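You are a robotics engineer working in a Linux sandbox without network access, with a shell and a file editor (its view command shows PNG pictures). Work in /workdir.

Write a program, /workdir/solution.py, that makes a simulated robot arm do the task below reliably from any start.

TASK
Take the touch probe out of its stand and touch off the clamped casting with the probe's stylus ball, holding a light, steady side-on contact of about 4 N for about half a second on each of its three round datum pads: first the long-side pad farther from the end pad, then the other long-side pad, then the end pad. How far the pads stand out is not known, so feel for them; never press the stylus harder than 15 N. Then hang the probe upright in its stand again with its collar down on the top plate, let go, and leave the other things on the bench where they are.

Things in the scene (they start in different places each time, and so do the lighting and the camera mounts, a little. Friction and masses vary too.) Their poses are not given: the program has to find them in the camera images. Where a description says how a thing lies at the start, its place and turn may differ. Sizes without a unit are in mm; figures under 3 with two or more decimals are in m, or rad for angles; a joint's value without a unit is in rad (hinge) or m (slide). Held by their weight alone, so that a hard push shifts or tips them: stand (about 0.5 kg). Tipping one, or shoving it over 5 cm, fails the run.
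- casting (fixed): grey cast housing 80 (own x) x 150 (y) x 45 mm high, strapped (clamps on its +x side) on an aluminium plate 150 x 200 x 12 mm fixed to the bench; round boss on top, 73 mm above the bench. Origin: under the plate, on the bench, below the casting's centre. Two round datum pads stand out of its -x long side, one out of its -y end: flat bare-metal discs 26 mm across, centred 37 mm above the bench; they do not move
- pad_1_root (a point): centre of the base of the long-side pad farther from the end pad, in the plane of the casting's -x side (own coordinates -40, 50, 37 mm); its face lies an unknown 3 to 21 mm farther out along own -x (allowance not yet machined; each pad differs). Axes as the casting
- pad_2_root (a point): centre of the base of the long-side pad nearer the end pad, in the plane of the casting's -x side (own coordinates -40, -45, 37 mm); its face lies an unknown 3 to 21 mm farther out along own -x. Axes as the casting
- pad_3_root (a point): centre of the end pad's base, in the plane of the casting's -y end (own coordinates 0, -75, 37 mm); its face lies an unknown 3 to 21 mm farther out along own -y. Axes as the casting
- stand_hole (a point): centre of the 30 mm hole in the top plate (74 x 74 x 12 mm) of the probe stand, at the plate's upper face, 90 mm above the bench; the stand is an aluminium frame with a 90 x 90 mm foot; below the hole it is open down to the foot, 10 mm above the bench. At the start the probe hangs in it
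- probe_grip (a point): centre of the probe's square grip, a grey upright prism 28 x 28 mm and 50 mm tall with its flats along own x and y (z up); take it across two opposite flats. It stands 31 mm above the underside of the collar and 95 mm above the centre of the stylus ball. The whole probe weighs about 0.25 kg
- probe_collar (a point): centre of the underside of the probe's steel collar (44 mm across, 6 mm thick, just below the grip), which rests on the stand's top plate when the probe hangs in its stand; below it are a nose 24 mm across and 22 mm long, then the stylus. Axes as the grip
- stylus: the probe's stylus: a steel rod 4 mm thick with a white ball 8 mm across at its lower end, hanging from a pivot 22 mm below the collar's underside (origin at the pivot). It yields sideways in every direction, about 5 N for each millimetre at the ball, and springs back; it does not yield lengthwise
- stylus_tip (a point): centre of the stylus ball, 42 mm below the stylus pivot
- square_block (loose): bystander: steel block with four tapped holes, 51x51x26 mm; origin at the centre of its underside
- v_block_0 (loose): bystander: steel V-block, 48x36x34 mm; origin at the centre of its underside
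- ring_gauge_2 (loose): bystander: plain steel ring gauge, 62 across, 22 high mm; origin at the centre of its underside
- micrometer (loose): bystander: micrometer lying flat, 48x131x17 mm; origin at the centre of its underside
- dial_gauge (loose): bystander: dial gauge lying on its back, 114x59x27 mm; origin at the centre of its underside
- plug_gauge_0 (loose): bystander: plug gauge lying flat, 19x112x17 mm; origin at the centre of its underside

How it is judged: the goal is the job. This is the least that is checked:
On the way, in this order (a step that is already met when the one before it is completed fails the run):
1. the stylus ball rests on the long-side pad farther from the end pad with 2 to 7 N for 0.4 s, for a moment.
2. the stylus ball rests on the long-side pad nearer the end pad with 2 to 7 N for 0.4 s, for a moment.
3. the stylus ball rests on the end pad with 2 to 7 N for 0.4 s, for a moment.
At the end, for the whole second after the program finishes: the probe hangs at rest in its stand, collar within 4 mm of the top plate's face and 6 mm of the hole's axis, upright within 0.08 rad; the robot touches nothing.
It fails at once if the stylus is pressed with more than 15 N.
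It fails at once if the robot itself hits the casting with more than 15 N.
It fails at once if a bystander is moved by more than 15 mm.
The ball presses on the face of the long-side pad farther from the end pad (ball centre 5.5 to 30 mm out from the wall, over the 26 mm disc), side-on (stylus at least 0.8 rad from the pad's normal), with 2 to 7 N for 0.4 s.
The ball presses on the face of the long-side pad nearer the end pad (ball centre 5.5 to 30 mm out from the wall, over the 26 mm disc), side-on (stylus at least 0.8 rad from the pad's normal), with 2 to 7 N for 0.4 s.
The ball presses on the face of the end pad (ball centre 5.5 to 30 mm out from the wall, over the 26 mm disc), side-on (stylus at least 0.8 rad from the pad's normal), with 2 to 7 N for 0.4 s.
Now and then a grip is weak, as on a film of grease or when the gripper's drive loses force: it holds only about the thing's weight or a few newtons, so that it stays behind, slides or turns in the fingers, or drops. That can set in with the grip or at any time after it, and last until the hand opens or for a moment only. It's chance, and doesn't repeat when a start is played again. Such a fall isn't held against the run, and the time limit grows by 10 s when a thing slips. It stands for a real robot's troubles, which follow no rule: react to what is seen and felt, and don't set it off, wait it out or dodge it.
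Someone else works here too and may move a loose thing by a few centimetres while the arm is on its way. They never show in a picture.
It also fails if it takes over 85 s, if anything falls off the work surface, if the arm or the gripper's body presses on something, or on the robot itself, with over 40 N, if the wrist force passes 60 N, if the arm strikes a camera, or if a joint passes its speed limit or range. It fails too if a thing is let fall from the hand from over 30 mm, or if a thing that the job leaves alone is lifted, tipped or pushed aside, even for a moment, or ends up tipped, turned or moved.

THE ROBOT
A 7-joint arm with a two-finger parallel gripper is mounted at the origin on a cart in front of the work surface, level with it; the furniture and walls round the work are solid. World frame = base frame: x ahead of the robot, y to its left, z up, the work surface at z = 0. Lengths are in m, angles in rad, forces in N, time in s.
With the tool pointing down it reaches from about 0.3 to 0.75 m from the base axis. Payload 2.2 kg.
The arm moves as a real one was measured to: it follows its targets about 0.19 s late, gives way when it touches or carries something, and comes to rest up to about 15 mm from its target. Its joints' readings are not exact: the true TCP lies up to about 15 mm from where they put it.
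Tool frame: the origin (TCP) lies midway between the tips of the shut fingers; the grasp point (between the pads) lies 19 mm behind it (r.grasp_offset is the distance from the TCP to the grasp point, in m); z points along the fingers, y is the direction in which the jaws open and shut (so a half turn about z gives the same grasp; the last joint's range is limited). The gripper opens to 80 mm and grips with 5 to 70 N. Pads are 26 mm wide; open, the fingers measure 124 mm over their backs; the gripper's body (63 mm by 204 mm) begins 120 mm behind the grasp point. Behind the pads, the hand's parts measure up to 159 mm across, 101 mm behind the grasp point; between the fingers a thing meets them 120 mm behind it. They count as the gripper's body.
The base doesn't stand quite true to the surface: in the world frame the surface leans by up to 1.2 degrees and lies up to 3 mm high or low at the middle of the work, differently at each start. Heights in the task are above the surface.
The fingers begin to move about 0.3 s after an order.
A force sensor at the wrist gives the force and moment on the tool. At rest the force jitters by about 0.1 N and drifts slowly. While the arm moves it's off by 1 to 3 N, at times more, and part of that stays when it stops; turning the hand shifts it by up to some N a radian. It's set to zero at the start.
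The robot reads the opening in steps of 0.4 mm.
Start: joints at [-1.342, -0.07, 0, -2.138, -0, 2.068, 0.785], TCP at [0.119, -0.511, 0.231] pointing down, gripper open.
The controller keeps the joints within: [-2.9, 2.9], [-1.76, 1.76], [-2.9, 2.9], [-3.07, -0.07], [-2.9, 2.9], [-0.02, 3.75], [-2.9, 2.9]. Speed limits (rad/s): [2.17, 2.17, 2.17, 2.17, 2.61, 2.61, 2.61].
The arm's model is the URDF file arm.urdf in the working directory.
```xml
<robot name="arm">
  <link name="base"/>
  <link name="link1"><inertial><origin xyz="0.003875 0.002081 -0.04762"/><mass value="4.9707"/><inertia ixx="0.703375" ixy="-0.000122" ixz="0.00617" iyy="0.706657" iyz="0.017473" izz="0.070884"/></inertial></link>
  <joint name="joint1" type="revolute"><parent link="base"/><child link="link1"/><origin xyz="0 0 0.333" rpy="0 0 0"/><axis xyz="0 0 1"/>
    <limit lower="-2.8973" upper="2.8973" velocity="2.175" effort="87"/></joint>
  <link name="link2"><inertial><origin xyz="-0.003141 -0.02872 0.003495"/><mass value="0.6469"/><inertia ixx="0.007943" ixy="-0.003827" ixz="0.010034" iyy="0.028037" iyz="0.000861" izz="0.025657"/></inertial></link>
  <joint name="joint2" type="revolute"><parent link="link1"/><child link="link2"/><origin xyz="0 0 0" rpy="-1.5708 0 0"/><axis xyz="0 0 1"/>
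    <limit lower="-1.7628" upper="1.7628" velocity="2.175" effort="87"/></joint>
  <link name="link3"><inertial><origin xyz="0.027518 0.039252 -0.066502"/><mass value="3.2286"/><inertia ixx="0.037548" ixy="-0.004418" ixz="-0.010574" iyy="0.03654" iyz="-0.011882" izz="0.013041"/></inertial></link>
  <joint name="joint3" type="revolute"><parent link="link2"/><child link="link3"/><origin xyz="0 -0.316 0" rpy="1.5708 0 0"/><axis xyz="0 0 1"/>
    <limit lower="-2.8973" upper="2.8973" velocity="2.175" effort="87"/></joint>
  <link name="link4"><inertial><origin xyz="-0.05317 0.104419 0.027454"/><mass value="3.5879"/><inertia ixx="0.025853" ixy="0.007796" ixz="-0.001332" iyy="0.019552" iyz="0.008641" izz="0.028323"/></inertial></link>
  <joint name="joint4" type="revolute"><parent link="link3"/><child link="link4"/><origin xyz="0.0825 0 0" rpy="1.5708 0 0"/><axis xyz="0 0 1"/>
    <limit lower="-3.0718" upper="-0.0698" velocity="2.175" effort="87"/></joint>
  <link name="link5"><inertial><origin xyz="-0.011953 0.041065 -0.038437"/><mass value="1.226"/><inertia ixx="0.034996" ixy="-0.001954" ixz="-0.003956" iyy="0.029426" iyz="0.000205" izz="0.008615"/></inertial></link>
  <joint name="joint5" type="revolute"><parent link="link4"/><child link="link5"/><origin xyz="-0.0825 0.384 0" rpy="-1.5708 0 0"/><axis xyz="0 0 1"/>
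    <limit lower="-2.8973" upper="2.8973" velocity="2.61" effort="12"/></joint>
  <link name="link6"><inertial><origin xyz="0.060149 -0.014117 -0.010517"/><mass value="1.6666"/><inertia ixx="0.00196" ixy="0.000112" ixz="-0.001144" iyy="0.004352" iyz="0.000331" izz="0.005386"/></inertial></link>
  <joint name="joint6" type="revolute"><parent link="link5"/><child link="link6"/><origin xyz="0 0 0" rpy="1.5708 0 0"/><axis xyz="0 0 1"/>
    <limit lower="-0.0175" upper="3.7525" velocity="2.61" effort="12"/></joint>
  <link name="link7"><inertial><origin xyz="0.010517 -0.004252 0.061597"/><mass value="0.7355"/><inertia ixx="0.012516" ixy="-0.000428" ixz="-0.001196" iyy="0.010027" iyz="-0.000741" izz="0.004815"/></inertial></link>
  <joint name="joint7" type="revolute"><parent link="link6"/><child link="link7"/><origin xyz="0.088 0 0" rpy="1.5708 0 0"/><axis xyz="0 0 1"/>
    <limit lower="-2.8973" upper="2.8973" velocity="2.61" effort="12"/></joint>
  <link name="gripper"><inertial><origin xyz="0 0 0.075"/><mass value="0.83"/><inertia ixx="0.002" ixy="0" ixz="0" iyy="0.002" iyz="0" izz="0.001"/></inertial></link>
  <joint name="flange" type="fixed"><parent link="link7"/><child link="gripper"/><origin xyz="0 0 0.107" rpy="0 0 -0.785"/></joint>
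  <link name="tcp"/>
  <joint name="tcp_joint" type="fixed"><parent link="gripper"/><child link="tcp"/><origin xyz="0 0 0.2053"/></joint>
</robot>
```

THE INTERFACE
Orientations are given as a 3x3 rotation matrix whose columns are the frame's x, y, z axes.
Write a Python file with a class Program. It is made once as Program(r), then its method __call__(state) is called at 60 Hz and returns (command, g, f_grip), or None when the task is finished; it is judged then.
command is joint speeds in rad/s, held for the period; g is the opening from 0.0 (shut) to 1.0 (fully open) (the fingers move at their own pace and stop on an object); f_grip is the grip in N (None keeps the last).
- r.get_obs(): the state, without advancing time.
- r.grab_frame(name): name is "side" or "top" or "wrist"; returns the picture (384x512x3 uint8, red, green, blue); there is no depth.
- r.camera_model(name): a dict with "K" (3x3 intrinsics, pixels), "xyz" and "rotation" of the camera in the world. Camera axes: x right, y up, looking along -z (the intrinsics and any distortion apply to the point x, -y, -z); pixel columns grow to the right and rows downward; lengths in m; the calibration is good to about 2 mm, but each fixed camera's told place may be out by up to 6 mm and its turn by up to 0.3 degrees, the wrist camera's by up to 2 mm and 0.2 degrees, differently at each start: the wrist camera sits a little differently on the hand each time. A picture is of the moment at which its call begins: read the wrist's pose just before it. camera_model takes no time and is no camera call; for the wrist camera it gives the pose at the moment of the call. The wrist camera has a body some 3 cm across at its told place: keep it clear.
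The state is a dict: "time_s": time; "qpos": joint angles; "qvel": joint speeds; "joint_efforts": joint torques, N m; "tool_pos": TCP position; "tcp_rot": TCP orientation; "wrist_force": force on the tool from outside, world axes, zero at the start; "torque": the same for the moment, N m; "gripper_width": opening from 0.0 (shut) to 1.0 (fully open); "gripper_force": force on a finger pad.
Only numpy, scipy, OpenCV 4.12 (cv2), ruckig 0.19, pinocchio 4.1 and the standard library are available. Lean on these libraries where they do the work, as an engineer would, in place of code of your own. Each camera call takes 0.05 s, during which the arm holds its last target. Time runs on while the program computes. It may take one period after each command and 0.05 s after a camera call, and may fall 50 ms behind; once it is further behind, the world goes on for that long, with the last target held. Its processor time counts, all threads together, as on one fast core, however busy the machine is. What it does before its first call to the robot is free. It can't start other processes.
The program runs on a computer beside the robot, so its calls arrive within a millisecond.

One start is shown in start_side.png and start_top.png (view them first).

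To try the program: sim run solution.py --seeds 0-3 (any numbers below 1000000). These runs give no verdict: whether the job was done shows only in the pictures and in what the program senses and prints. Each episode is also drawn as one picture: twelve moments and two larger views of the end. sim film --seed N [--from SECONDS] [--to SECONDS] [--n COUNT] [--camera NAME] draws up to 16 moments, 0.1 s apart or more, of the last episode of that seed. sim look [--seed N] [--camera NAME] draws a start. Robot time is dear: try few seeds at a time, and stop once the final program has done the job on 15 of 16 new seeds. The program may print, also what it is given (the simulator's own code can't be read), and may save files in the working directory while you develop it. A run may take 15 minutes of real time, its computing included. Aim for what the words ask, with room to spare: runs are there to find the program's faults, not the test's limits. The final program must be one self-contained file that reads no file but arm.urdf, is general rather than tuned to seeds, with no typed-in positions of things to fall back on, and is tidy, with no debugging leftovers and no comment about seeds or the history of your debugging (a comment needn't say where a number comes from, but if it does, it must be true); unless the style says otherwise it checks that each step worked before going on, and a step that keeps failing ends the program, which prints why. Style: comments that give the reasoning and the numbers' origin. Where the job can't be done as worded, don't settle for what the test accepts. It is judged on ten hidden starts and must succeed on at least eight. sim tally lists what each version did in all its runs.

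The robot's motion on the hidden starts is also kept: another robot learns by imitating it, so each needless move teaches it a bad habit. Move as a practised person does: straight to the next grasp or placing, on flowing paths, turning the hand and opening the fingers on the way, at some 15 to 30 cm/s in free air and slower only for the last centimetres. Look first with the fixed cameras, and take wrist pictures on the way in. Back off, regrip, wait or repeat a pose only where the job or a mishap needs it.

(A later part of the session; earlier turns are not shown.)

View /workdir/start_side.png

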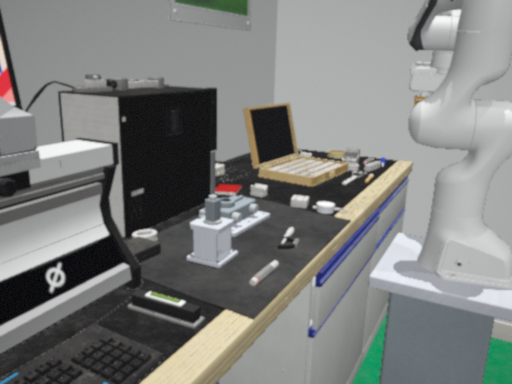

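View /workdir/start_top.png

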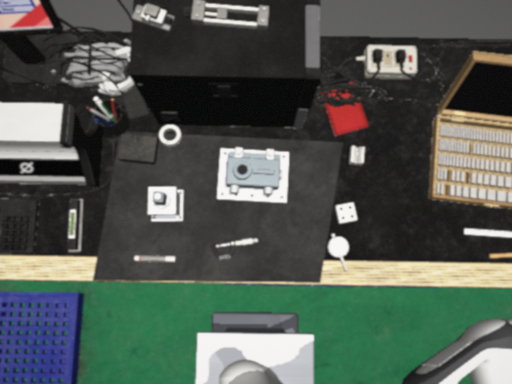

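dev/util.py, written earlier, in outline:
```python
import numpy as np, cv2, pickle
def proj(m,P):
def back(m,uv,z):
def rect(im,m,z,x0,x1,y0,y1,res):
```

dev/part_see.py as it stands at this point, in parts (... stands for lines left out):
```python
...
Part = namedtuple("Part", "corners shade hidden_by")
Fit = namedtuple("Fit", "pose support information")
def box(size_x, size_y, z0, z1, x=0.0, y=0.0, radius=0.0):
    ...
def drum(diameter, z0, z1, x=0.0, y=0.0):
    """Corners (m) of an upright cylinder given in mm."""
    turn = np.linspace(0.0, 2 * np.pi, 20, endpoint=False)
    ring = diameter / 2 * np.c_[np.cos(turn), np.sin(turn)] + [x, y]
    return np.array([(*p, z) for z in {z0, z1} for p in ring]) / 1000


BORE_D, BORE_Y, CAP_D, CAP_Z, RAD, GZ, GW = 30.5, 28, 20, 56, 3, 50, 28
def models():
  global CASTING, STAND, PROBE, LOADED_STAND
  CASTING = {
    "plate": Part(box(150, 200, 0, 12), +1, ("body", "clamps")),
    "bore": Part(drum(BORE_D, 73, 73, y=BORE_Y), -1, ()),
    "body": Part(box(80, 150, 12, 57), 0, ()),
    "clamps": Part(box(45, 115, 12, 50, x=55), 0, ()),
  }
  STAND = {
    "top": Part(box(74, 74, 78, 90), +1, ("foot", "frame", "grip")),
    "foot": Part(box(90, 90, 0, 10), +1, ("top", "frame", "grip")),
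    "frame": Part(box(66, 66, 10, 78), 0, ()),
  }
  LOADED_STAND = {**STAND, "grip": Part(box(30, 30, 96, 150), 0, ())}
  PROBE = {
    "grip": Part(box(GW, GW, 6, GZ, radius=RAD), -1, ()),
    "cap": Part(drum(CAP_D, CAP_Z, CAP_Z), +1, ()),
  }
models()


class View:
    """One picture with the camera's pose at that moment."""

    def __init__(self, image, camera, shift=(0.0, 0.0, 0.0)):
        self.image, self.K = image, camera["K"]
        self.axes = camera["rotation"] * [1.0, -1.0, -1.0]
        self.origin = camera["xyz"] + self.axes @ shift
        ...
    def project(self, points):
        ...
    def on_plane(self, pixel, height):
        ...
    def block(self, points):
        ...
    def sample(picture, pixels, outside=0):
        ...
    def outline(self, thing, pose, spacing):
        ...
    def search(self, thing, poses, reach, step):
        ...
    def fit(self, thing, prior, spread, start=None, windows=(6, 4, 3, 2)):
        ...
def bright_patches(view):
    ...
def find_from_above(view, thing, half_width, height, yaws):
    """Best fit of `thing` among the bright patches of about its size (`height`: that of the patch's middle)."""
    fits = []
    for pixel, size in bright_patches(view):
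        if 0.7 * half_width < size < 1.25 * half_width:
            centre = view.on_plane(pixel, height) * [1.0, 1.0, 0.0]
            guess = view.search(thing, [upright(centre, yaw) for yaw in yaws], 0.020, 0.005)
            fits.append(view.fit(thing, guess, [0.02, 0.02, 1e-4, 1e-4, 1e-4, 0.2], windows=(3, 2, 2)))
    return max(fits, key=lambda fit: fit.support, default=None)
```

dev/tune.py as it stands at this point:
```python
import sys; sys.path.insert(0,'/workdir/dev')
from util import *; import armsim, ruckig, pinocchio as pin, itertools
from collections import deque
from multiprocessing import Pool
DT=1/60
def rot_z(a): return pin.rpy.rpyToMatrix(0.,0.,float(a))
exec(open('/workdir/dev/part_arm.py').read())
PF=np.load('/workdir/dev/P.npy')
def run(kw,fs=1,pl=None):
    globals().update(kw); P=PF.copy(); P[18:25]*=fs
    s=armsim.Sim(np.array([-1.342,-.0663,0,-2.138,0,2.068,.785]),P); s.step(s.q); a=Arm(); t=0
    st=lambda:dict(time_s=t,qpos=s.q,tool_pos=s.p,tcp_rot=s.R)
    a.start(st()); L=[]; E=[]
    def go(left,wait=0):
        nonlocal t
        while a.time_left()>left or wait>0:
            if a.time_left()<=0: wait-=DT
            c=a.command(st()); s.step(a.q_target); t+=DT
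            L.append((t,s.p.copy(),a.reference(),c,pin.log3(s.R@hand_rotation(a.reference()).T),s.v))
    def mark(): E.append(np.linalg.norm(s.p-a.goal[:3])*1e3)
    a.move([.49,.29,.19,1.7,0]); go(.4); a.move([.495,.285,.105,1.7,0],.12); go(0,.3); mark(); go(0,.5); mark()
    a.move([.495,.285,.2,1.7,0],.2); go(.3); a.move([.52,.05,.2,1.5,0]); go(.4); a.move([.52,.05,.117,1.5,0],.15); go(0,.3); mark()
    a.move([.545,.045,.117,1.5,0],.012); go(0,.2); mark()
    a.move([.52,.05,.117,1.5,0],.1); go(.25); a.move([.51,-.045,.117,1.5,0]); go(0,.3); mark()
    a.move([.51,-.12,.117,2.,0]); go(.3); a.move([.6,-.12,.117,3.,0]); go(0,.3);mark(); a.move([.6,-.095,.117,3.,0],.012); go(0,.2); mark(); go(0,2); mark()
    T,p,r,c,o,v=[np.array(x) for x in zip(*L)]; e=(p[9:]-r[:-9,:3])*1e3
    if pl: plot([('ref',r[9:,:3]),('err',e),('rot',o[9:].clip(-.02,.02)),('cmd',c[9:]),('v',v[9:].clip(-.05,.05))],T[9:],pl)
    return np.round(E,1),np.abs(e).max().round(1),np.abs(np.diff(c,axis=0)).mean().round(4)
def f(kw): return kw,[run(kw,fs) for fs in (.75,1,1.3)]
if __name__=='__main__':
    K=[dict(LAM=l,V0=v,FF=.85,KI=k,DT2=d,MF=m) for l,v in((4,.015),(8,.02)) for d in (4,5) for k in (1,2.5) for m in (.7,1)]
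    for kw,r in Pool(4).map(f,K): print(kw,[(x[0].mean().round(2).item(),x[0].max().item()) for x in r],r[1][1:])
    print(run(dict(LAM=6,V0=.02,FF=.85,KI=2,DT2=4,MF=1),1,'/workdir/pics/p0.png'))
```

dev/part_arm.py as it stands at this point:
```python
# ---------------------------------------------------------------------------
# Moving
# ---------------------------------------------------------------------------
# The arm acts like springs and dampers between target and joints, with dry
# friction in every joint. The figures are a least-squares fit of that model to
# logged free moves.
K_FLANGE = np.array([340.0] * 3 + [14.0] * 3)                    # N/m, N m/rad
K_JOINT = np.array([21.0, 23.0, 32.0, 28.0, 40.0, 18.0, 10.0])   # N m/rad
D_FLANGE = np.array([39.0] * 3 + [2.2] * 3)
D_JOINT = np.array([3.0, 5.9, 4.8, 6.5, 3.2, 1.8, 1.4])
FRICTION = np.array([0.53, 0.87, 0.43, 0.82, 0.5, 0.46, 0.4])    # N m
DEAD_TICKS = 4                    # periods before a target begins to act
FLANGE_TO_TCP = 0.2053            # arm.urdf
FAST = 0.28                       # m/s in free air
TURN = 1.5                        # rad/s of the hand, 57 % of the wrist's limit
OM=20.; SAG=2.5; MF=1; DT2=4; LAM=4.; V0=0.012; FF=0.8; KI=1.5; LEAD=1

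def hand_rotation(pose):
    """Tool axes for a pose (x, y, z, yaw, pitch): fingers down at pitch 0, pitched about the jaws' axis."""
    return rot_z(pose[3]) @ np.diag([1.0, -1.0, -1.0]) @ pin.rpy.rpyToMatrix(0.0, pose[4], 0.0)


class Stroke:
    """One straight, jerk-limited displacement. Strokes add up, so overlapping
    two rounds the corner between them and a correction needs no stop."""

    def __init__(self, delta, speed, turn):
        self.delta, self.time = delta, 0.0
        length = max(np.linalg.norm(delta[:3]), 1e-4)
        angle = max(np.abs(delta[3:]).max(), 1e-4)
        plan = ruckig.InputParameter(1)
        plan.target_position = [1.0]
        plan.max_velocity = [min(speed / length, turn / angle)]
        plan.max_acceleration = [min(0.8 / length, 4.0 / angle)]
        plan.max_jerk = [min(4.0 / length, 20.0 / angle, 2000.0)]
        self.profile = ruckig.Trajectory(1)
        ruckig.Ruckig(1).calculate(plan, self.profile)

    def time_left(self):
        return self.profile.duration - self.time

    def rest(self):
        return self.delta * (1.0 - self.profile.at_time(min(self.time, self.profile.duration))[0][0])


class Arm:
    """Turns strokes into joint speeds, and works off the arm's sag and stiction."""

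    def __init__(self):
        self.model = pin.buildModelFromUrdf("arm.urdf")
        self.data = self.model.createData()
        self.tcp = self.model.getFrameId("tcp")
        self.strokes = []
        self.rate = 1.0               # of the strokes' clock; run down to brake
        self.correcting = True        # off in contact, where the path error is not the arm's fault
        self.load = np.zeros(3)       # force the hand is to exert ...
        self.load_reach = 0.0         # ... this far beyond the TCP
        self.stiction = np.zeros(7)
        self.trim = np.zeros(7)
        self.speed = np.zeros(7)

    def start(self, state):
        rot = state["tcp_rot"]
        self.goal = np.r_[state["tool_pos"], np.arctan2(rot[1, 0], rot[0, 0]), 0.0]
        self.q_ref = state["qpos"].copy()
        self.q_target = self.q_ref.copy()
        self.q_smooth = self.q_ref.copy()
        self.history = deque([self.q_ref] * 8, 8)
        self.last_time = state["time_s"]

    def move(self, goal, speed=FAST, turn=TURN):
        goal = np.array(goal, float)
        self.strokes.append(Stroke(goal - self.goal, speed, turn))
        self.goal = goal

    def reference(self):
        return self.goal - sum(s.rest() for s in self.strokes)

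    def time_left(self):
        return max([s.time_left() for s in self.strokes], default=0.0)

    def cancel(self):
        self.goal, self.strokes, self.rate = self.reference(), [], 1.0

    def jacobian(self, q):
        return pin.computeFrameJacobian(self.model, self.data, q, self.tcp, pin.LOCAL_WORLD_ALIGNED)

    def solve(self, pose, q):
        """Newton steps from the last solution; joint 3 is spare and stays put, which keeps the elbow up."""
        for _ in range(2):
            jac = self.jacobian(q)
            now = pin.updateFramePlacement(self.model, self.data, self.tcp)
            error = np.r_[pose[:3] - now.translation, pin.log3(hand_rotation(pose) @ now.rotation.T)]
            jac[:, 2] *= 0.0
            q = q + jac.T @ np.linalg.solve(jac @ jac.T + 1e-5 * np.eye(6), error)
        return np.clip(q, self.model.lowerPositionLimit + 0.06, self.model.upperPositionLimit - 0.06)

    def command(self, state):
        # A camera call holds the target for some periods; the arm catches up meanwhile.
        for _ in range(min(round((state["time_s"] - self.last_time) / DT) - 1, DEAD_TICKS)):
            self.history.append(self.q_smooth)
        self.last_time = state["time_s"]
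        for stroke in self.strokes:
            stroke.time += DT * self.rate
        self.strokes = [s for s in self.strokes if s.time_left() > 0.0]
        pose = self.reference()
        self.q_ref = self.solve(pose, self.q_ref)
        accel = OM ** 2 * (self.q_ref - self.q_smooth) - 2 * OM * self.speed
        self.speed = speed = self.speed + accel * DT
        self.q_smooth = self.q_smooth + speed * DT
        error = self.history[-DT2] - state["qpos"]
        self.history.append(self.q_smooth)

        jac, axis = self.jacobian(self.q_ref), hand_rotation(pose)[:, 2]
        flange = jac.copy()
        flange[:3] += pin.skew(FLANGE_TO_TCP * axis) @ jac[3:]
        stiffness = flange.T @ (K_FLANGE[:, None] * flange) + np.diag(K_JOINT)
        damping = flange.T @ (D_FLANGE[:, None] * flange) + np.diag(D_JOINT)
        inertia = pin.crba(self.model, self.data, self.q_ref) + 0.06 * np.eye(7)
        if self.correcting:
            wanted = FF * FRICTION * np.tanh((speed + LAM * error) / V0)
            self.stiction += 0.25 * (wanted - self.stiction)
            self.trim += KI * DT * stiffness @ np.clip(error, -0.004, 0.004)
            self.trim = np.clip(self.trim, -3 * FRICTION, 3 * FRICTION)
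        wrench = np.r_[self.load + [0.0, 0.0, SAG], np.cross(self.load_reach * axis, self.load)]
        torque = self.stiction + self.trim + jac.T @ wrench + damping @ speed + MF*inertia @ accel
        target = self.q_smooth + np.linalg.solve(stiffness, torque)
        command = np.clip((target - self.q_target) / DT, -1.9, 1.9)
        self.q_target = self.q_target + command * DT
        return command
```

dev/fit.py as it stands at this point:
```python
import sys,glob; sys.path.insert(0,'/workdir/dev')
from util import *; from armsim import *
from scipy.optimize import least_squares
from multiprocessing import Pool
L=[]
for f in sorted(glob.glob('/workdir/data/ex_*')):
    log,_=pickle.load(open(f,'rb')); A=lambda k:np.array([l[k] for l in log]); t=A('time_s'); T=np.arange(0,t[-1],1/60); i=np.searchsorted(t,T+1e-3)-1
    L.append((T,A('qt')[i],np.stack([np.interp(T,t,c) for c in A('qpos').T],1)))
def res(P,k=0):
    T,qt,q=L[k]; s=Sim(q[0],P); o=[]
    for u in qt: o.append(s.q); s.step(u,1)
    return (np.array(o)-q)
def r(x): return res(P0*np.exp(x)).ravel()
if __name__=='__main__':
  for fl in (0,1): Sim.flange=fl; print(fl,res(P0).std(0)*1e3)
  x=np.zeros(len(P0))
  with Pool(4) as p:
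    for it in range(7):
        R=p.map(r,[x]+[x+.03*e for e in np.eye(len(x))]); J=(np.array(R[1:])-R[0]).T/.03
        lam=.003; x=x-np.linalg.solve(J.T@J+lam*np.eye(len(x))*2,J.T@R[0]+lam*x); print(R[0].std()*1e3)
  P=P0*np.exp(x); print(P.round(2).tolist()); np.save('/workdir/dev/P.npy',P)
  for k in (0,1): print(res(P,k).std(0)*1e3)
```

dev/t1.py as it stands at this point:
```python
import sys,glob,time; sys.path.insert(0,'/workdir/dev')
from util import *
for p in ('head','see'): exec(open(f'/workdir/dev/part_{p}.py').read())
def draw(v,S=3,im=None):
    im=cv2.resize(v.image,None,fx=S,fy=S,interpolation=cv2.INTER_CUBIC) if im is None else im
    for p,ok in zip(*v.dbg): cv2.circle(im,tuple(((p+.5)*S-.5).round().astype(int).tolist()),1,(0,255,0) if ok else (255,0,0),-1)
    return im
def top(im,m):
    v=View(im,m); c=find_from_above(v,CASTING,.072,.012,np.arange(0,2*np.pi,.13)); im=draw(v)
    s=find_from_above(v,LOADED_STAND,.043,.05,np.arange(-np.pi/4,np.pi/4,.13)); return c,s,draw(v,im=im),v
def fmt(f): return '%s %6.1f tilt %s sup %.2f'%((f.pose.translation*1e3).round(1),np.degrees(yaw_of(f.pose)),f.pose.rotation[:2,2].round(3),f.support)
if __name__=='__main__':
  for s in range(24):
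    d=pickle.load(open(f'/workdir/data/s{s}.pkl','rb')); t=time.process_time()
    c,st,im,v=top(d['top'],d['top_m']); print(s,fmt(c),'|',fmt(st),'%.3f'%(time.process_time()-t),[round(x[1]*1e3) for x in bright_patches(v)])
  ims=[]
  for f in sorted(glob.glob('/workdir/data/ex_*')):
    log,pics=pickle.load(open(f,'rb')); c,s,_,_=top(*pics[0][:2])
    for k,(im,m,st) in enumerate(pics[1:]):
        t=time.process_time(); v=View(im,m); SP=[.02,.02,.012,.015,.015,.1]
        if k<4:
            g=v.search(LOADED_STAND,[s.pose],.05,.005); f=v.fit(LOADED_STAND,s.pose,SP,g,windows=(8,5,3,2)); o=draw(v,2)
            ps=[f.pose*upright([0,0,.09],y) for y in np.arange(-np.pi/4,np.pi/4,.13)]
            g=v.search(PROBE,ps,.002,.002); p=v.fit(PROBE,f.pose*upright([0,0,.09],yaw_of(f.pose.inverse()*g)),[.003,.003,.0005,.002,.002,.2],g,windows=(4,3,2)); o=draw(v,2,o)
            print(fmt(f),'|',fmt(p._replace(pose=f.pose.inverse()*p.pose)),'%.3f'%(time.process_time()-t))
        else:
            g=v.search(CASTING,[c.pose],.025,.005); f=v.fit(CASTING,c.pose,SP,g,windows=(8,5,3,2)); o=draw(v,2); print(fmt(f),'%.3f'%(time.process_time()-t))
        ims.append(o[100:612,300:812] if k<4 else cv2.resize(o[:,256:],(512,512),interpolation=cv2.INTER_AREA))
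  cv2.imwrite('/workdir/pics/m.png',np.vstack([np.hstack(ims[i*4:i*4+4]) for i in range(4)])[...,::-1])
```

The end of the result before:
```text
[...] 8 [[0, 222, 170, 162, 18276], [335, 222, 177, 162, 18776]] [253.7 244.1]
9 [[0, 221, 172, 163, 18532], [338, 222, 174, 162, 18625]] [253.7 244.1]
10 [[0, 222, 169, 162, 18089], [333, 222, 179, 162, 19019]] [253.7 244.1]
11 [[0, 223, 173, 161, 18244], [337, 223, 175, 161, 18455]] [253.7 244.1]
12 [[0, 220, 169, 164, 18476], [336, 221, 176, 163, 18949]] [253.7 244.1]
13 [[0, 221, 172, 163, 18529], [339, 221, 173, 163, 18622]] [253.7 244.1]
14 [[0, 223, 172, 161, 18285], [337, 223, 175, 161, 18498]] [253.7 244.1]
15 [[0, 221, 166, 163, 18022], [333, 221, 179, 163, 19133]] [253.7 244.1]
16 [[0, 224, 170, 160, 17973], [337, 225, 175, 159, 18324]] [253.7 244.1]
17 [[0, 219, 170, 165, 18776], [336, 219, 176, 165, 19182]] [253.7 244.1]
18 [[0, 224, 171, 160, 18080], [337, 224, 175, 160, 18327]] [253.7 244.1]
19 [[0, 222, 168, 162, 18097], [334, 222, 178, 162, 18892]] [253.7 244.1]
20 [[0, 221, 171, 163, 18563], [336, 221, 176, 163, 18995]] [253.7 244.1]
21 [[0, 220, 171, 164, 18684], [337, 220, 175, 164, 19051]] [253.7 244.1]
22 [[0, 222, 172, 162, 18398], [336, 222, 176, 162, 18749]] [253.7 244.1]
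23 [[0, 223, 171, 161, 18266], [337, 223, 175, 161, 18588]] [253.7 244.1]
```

```bash
cd /workdir; python3 - <<'E'
import re
s=open('dev/part_see.py').read()
a=s.index('BORE_D, BORE_Y'); b=s.index('class View')
s=s[:a]+'''# Sizes are the task's, except those of the bore, the clamps, the stand's frame and the
# probe's cap and rounded upper end, which were measured in wrist pictures.
CASTING = {
    "plate": Part(box(150, 200, 0, 12), +1, ("body", "clamps")),
    "bore": Part(drum(30, 73, 73, y=30), -1, ()),
    "body": Part(box(80, 150, 12, 57), 0, ()),
    "clamps": Part(box(45, 115, 12, 50, x=55), 0, ()),
}
STAND = {
    "top": Part(box(74, 74, 78, 90), +1, ("foot", "frame", "grip")),
    "foot": Part(box(90, 90, 0, 10), +1, ("top", "frame", "grip")),
    "frame": Part(box(66, 66, 10, 78), 0, ()),
}
LOADED_STAND = {**STAND, "grip": Part(box(30, 30, 96, 150), 0, ())}
PROBE = {                          # origin: centre of the collar's underside
    "grip": Part(box(28, 28, 6, 50, radius=2.75), -1, ()),
    "cap": Part(drum(18, 60, 60), +1, ()),
}
PROBE_BULK = np.vstack([drum(44, 0, 6), box(28, 28, 6, 60), drum(8, -68, -60)])


'''+s[b:]
s=s.replace("0.7 * half_width < size < 1.25 * half_width","0.8 * half_width < size < 1.25 * half_width")
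s+='''def camera_shift(view):
    """How far the wrist camera sits from its told place, in its own axes, judged by the open
    fingers. On average over many starts their tips, 0.195 m away, straddle pixel (253, 221.7)."""
    _, _, stats, _ = cv2.connectedComponentsWithStats(view.fingers[200:])
    fingers = sorted(sorted(stats[1:].tolist(), key=lambda s: -s[cv2.CC_STAT_AREA])[:2])
    if len(fingers) < 2:
        return np.zeros(3)
    left, right = fingers
    middle = np.array([(left[0] + left[2] - 1 + right[0]) / 2, 200 + (left[1] + right[1]) / 2])
    shift = np.r_[[253.0, 221.7] - middle, 0.0] * 0.195 / view.K[0, 0]
    return shift if np.linalg.norm(shift) < 0.004 else np.zeros(3)      # more than the mount allows: a misreading


'''
open('dev/part_see.py','w').write(s)
s=open('dev/part_arm.py').read()
s=re.sub(r'OM=20.*\n','''SAG = 2.5                         # N of the hand's weight that the arm leaves uncarried (same fit)
SMOOTHING = 20.0                  # rad/s; a second-order filter that yields speed and acceleration

''',s)
s=s.replace('OM ** 2','SMOOTHING ** 2').replace('2 * OM','2 * SMOOTHING').replace('MF*','').replace('self.history[-DT2]','self.history[0]').replace('* 8, 8)','* DEAD_TICKS, DEAD_TICKS)')
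s=s.replace('FF * FRICTION * np.tanh((speed + LAM * error) / V0)','0.85 * FRICTION * np.tanh((speed + 8.0 * error) / 0.02)').replace('KI *','2.5 *')
open('dev/part_arm.py','w').write(s)
E
cat > dev/part_task.py <<'E'


# ---------------------------------------------------------------------------
# The job
# ---------------------------------------------------------------------------
HOLE = np.array([0.0, 0.0, 0.090])
BALL = np.array([0.0, 0.0, -0.064])
PADS = [(np.array([-0.040, 0.050, 0.037]), np.array([-1.0, 0.0, 0.0])),
        (np.array([-0.040, -0.045, 0.037]), np.array([-1.0, 0.0, 0.0])),
        (np.array([0.0, -0.075, 0.037]), np.array([0.0, -1.0, 0.0]))]
STANDOFF = 0.032
CARRY = 0.088
GRIP_DEPTH = 0.013
OPEN = 0.060
WRIST_SPREAD = [0.02, 0.02, 0.012, 0.015, 0.015, 0.1]

class Failed(Exception):
    pass

class Program:
    def __init__(self, r):
        self.r = r
        self.arm = Arm()
        self.opening = 0.080
        self.shift = np.zeros(3)
        self.held = None
        self.wrenches = deque(maxlen=120)
        self.steps = self.job()

    def __call__(self, state):
        self.state = state
        self.wrenches.append(np.r_[state["wrist_force"], state["torque"]])
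        try:
            next(self.steps)
        except StopIteration:
            return None
        except Failed as why:
            print("Stopped:", why)
            return None
        return self.arm.command(self.state), self.opening / 0.080, 60.0

    def hand(self):
        return pin.SE3(self.state["tcp_rot"], self.state["tool_pos"])

    def width(self):
        return self.state["gripper_width"] * 0.080

    def wrench(self, ticks=3, ago=0):
        return np.mean(list(self.wrenches)[-ticks - ago:len(self.wrenches) - ago], 0)

    def picture(self, name="wrist"):
        hand, camera = self.hand(), self.r.camera_model(name)
        view = View(self.r.grab_frame(name), camera, self.shift * (name == "wrist"))
        view.hand = hand
        self.state = self.r.get_obs()
        return view

    def wait(self, seconds):
        for _ in range(round(seconds / DT)):
            yield

    def until(self, left):
        while self.arm.time_left() > left:
            yield

    def allowed_yaw(self, position, yaw):
        middle = np.arctan2(position[1], position[0]) + np.pi / 4
        return np.clip(yaw, middle - 2.75, middle + 2.75)

    def hand_for(self, collar, yaw):
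        pose = np.r_[collar, self.allowed_yaw(collar, yaw), 0.0]
        pose[:3] -= hand_rotation(pose) @ self.held.translation
        return pose

    def pad_yaw(self, index):
        return yaw_of(self.casting) + (np.pi / 2 if index < 2 else np.pi)

    def job(self):
        self.arm.start(self.state)
        self.shift = camera_shift(self.picture())
        top = self.picture("top")
        self.casting = find_from_above(top, CASTING, 0.073, 0.012, np.arange(0, 2 * np.pi, 0.13)).pose
        self.stand = find_from_above(top, LOADED_STAND, 0.047, 0.05, np.arange(-np.pi / 4, np.pi / 4, 0.13)).pose
        yield from self.fetch()
        for index in range(3):
            yield from self.go_to_pad(index)
            yield from self.touch(index)
        yield from self.hang()

    def locate(self, view, thing, pose, reach):
        if self.held is not None:
            view.block(place(view.hand * self.held, PROBE_BULK))
        guess = view.search(thing, [pose], reach, 0.005)
        fit = view.fit(thing, pose, WRIST_SPREAD, guess, (8, 5, 3, 2))
        print("%.2f loc %s %s yaw %.3f sup %.2f" % (self.state["time_s"], list(thing)[0], (fit.pose.translation * 1e3).round(1), yaw_of(fit.pose), fit.support))
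        return fit.pose if fit.support > 0.6 else pose

    def see_hanging(self, reach):
        view = self.picture()
        self.stand = self.locate(view, LOADED_STAND, self.stand, reach)
        poses = [self.stand * upright(HOLE, yaw) for yaw in np.arange(-np.pi / 4, np.pi / 4, 0.1)]
        guess = view.search(PROBE, poses, 0.002, 0.002)
        prior = pin.SE3(guess.rotation, self.stand.act(HOLE))
        fit = view.fit(PROBE, prior, [0.002, 0.002, 0.001, 0.004, 0.004, 0.2], guess, (4, 3, 2))
        print("   probe %s yaw %.3f sup %.2f" % ((fit.pose.translation * 1e3).round(1), yaw_of(fit.pose), fit.support))
        return fit.pose

    def fetch(self):
        arm = self.arm
        self.opening = OPEN
        yaw = nearest_turn(yaw_of(self.stand), self.pad_yaw(0), np.pi / 2)
        arm.move([*self.stand.translation[:2], 0.195, yaw, 0.0])
        yield from self.until(0.3)
        probe = self.see_hanging(0.05)
        def grasp():
            return np.r_[probe.act(GRIP_DEPTH * UP), nearest_turn(yaw_of(probe), yaw, np.pi / 2), 0.0]
        arm.move(np.r_[grasp()[:2], arm.goal[2], grasp()[3:]])
        while np.linalg.norm(arm.reference()[:2] - arm.goal[:2]) > 0.02:
            yield
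        arm.move(grasp(), 0.12)
        for height in (0.055, 0.025):
            while self.state["tool_pos"][2] > grasp()[2] + height:
                yield
            probe = self.see_hanging(0.01)
            arm.move(grasp())
        yield from self.until(0.1)
        self.opening = 0.0
        for _ in range(120):
            yield
            if self.state["gripper_force"] > 30: break
        yield from self.wait(0.1)
        self.held = pin.SE3(np.diag([1.0, -1.0, -1.0]), self.hand().actInv(probe.translation))
        print("held", self.held.translation, self.width())
        self.picture()
        arm.load = 2.45 * UP
        arm.move(arm.goal + [0, 0, CARRY, 0, 0], 0.2)
        yield from self.until(0.25)
        self.picture()

    def go_to_pad(self, index):
        arm = self.arm
        root, normal = PADS[index]
        def target():
            return self.hand_for(self.casting.act(root + STANDOFF * normal) - BALL, self.pad_yaw(index))
        if index == 0:
            arm.move(np.r_[target()[:2], arm.goal[2], target()[3:]])
            yield from self.until(0.35)
            self.casting = self.locate(self.picture(), CASTING, self.casting, 0.03)
            arm.move(np.r_[target()[:2], arm.goal[2], target()[3:]])
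            arm.move(target(), 0.15)
        elif index == 1:
            arm.move(target())
        else:
            arm.move(np.r_[arm.goal[:3], target()[3:]])
            corner = self.hand_for(self.casting.act(np.array([-0.072, -0.107, 0.037])) - BALL, self.pad_yaw(index))
            arm.move(np.r_[corner[:3], target()[3:]], 0.15)
            yield from self.until(0.95)
            arm.move(target(), 0.15)
        yield from self.until(0.2)
        self.casting = self.locate(self.picture(), CASTING, self.casting, 0.005)
        arm.move(target())
        yield from self.until(0.1)

    def touch(self, index):
        arm = self.arm
        normal = self.casting.rotation @ PADS[index][1]
        start = arm.goal.copy()
        arm.move(start - np.r_[normal * (STANDOFF + 0.002), 0, 0], 0.012)
        yield from self.wait(0.4)
        while True:
            zero = self.wrench(12, 8) if False else self.wrench(10, 8)
            if (self.wrench() - zero)[:3] @ normal > 1.2: break
            if arm.time_left() == 0: raise Failed("no pad")
            yield
        arm.cancel(); arm.correcting = False
        base = arm.load.copy(); push = 0.0; good = 0
        for _ in range(300):
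            force = (self.wrench() - zero)[:3] @ normal
            push += 2.5 * DT * (4.0 - force)
            arm.load = base - push * normal
            good = good + 1 if abs(force - 4) < 1 else 0
            if good > 36: break
            yield
        print("%.2f pad" % self.state["time_s"], index, "F", (self.wrench(30) - zero).round(2), "ball", (self.casting.actInv((self.hand() * self.held).act(BALL)) * 1e3).round(1))
        self.picture()
        arm.load = base; arm.correcting = True
        arm.move(start, 0.15)
        yield from self.until(0.25)

    def hang(self):
        arm = self.arm
        yaw = arm.goal[3]
        def target(height):
            return self.hand_for(self.stand.act(HOLE + height * UP), yaw)
        arm.move(np.r_[arm.goal[:2], target(CARRY)[2], arm.goal[3:]])
        yield from self.until(0.3)
        arm.move(target(CARRY))
        yield from self.until(0.2)
        self.stand = self.locate(self.picture(), STAND, self.stand, 0.05)
        arm.move(target(CARRY))
        while np.linalg.norm(arm.reference()[:2] - arm.goal[:2]) > 0.003:
            yield
        arm.move(target(0.028), 0.12)
        yield from self.until(0.25)
        self.stand = self.locate(self.picture(), STAND, self.stand, 0.005)
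        arm.move(target(0.028))
        yield from self.until(0.15)
        zero = self.wrench(10)
        arm.move(target(-0.008), 0.03)
        while arm.time_left() > 0 and (self.wrench() - zero)[2] < 3.0:
            yield
        arm.cancel(); arm.correcting = False
        print("%.2f seat" % self.state["time_s"], (self.stand.actInv((self.hand() * self.held).translation) * 1e3).round(1))
        self.opening = OPEN; arm.load = 0 * UP
        while self.width() < 0.036:
            yield
        self.held = None; arm.correcting = True
        arm.move(arm.goal + [0, 0, 0.07, 0, 0])
        yield from self.until(0.0)
        self.see_hanging(0.005)
E
cat > dev/wrap.py <<'E'


import pickle as _pk, time as _tm
_Base = Program
class Program(_Base):
    def __init__(s, r):
        super().__init__(r); s._log=[]; s._pics=[]
    def picture(s, name="wrist"):
        m=s.r.camera_model(name); st=s.state; v=super().picture(name); s._pics.append((v.image,m,st,name,s.shift.copy(),None if s.held is None else s.held.homogeneous.copy())); return v
    def __call__(s, st):
        try: c=super().__call__(st)
        except Exception:
            import traceback; print(traceback.format_exc()); c=None
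        s._log.append(dict(st,ref=s.arm.reference(),load=s.arm.load.copy(),cmd=np.zeros(7) if c is None else c[0]))
        if c is None or (st["time_s"]>83 and len(s._log)%60==0):
            f='/workdir/data/run_%d.pkl'%_tm.time_ns(); _pk.dump((s._log,s._pics),open(f,'wb')); print('LOG',f)
        return c
E
cat > dev/go.sh <<'E'
#!/bin/bash
cd /workdir; cat dev/part_head.py dev/part_see.py dev/part_arm.py dev/part_task.py > solution.py; cat solution.py $2 dev/wrap.py > dev/logged.py
sim run dev/logged.py --seeds $1 > dev/last.log; cat dev/last.log
python3 - <<'P'
import re,os
for blk in re.split(r'\n(?=seed \d+:)','\n'+open('/workdir/dev/last.log').read())[1:]:
    f=re.findall(r'LOG (\S+)',blk)
    if f: os.rename(f[-1],'/workdir/data/r%s.pkl'%re.match(r'seed (\d+)',blk)[1])
P
E
cat > dev/show.py <<'E'
import sys; sys.path.insert(0,'/workdir/dev')
from util import *
log,pics=pickle.load(open(f'/workdir/data/r{sys.argv[1]}.pkl','rb'))
t0,t1=(float(sys.argv[2]),float(sys.argv[3])) if len(sys.argv)>2 else (0,999)
log=[l for l in log if t0<=l['time_s']<=t1]; A=lambda k:np.array([l[k] for l in log]); t=A('time_s'); p=A('tool_pos')
ref=np.stack([np.interp(t-.165,t,c) for c in A('ref').T],1)
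sp=np.linalg.norm(np.gradient(p,t,axis=0),axis=1)
plot([('pos',p),('speed',sp),('err mm',1e3*(p-ref[:,:3]).clip(-.008,.008)),('F',A('wrist_force')),('T',A('torque')),('cmd',A('cmd')),('w mm, grip',np.c_[A('gripper_width')*80,A('gripper_force')])],t,'/workdir/pics/p0.png')
ims=[]
for q in pics:
    if t0<=q[2]['time_s']<=t1: im=q[0].copy(); cv2.putText(im,'%.2f'%q[2]['time_s'],(5,20),0,.6,(255,255,0),2); ims.append(im)
ims=ims[:24]; ims+=[0*ims[0]]*(-len(ims)%4)
cv2.imwrite('/workdir/pics/m.png',np.vstack([np.hstack(ims[i:i+4]) for i in range(0,len(ims),4)])[...,::-1])
E
chmod +x dev/go.sh; dev/go.sh 0-1; python3 dev/show.py 0
```

View /workdir/pics/p0.png

View /workdir/pics/m.png

```text
seed 0: ran (12.73 s, 0.08 s of it while the program computed)
  peaks (forces smoothed over 0.04 s; joint_speed as a share of its limit): {'wrist_N': 3.0, 'joint_speed': 0.4}
  printed:
    3.68 loc top [500.  286.1  11.8] yaw 0.272 sup 0.99
       probe [499.  285.7 101.8] yaw 0.450 sup 0.91
    4.27 loc top [500.7 286.6  13.1] yaw 0.273 sup 0.99
       probe [499.5 286.1 103.3] yaw 0.450 sup 0.85
    4.52 loc top [500.3 287.3  12.7] yaw 0.275 sup 0.99
       probe [499.3 286.6 103.2] yaw 0.447 sup 0.80
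    held [ 0.00014025 -0.00045541  0.01398224] 0.025608944099378885
    7.47 loc plate [614.2 -27.    7.1] yaw 0.240 sup 1.00
    8.27 loc plate [611.9 -24.7   7.4] yaw 0.245 sup 0.99
    Stopped: no pad
    LOG /workdir/data/run_1799222375442829320.pkl
seed 1: ran (27.09 s, 0.14 s of it while the program computed)
  peaks (forces smoothed over 0.04 s; joint_speed as a share of its limit): {'wrist_N': 4.81, 'joint_speed': 0.64}
  printed:
    2.42 loc top [ 505.9 -321.8    2.5] yaw -0.066 sup 0.99
       probe [ 507.6 -320.    92.4] yaw -0.282 sup 0.70
    3.07 loc top [ 506.5 -321.2    2.7] yaw -0.067 sup 1.00
       probe [ 508.2 -319.6   92.9] yaw -0.276 sup 0.74
    3.35 loc top [ 507.  -320.2    2.9] yaw -0.064 sup 0.99
       probe [ 508.5 -318.7   93.4] yaw -0.278 sup 0.83
    held [-0.00024114 -0.000377    0.01420276] 0.025608944099378885
    6.73 loc plate [607.2  34.9   2.5] yaw 0.277 sup 0.99
    7.48 loc plate [607.7  37.2   3.6] yaw 0.278 sup 0.99
    10.47 pad 0 F [-3.53 -0.93  0.28 -0.37  1.32  0.03] ball [-53.9  50.   35.9]
    11.60 loc plate [606.1  36.9   1.8] yaw 0.281 sup 1.00
    14.67 pad 1 F [-3.55 -1.18  0.12 -0.5   1.32  0.03] ball [-53.4 -44.9  35.7]
    16.52 loc plate [606.2  35.1   1.4] yaw 0.280 sup 1.00
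    20.00 pad 2 F [ 0.91 -3.61 -0.4  -1.35 -0.34  0.01] ball [  0.  -80.7  37.2]
    22.37 loc top [ 509.1 -322.4    3.8] yaw -0.066 sup 1.00
    23.12 loc top [ 508.7 -321.1    4.9] yaw -0.063 sup 0.98
    24.40 seat [ 0.1  0.2 89.3]
    25.73 loc top [ 508.3 -321.6    4.7] yaw -0.065 sup 0.99
       probe [ 508.1 -321.1   94.6] yaw -0.150 sup 0.60
    LOG /workdir/data/run_1799222381437035923.pkl
seed 0 drawn, picture: /workdir/pics/film_30_0.png
seed 1 drawn, picture: /workdir/pics/film_30_1.png
2 run
```

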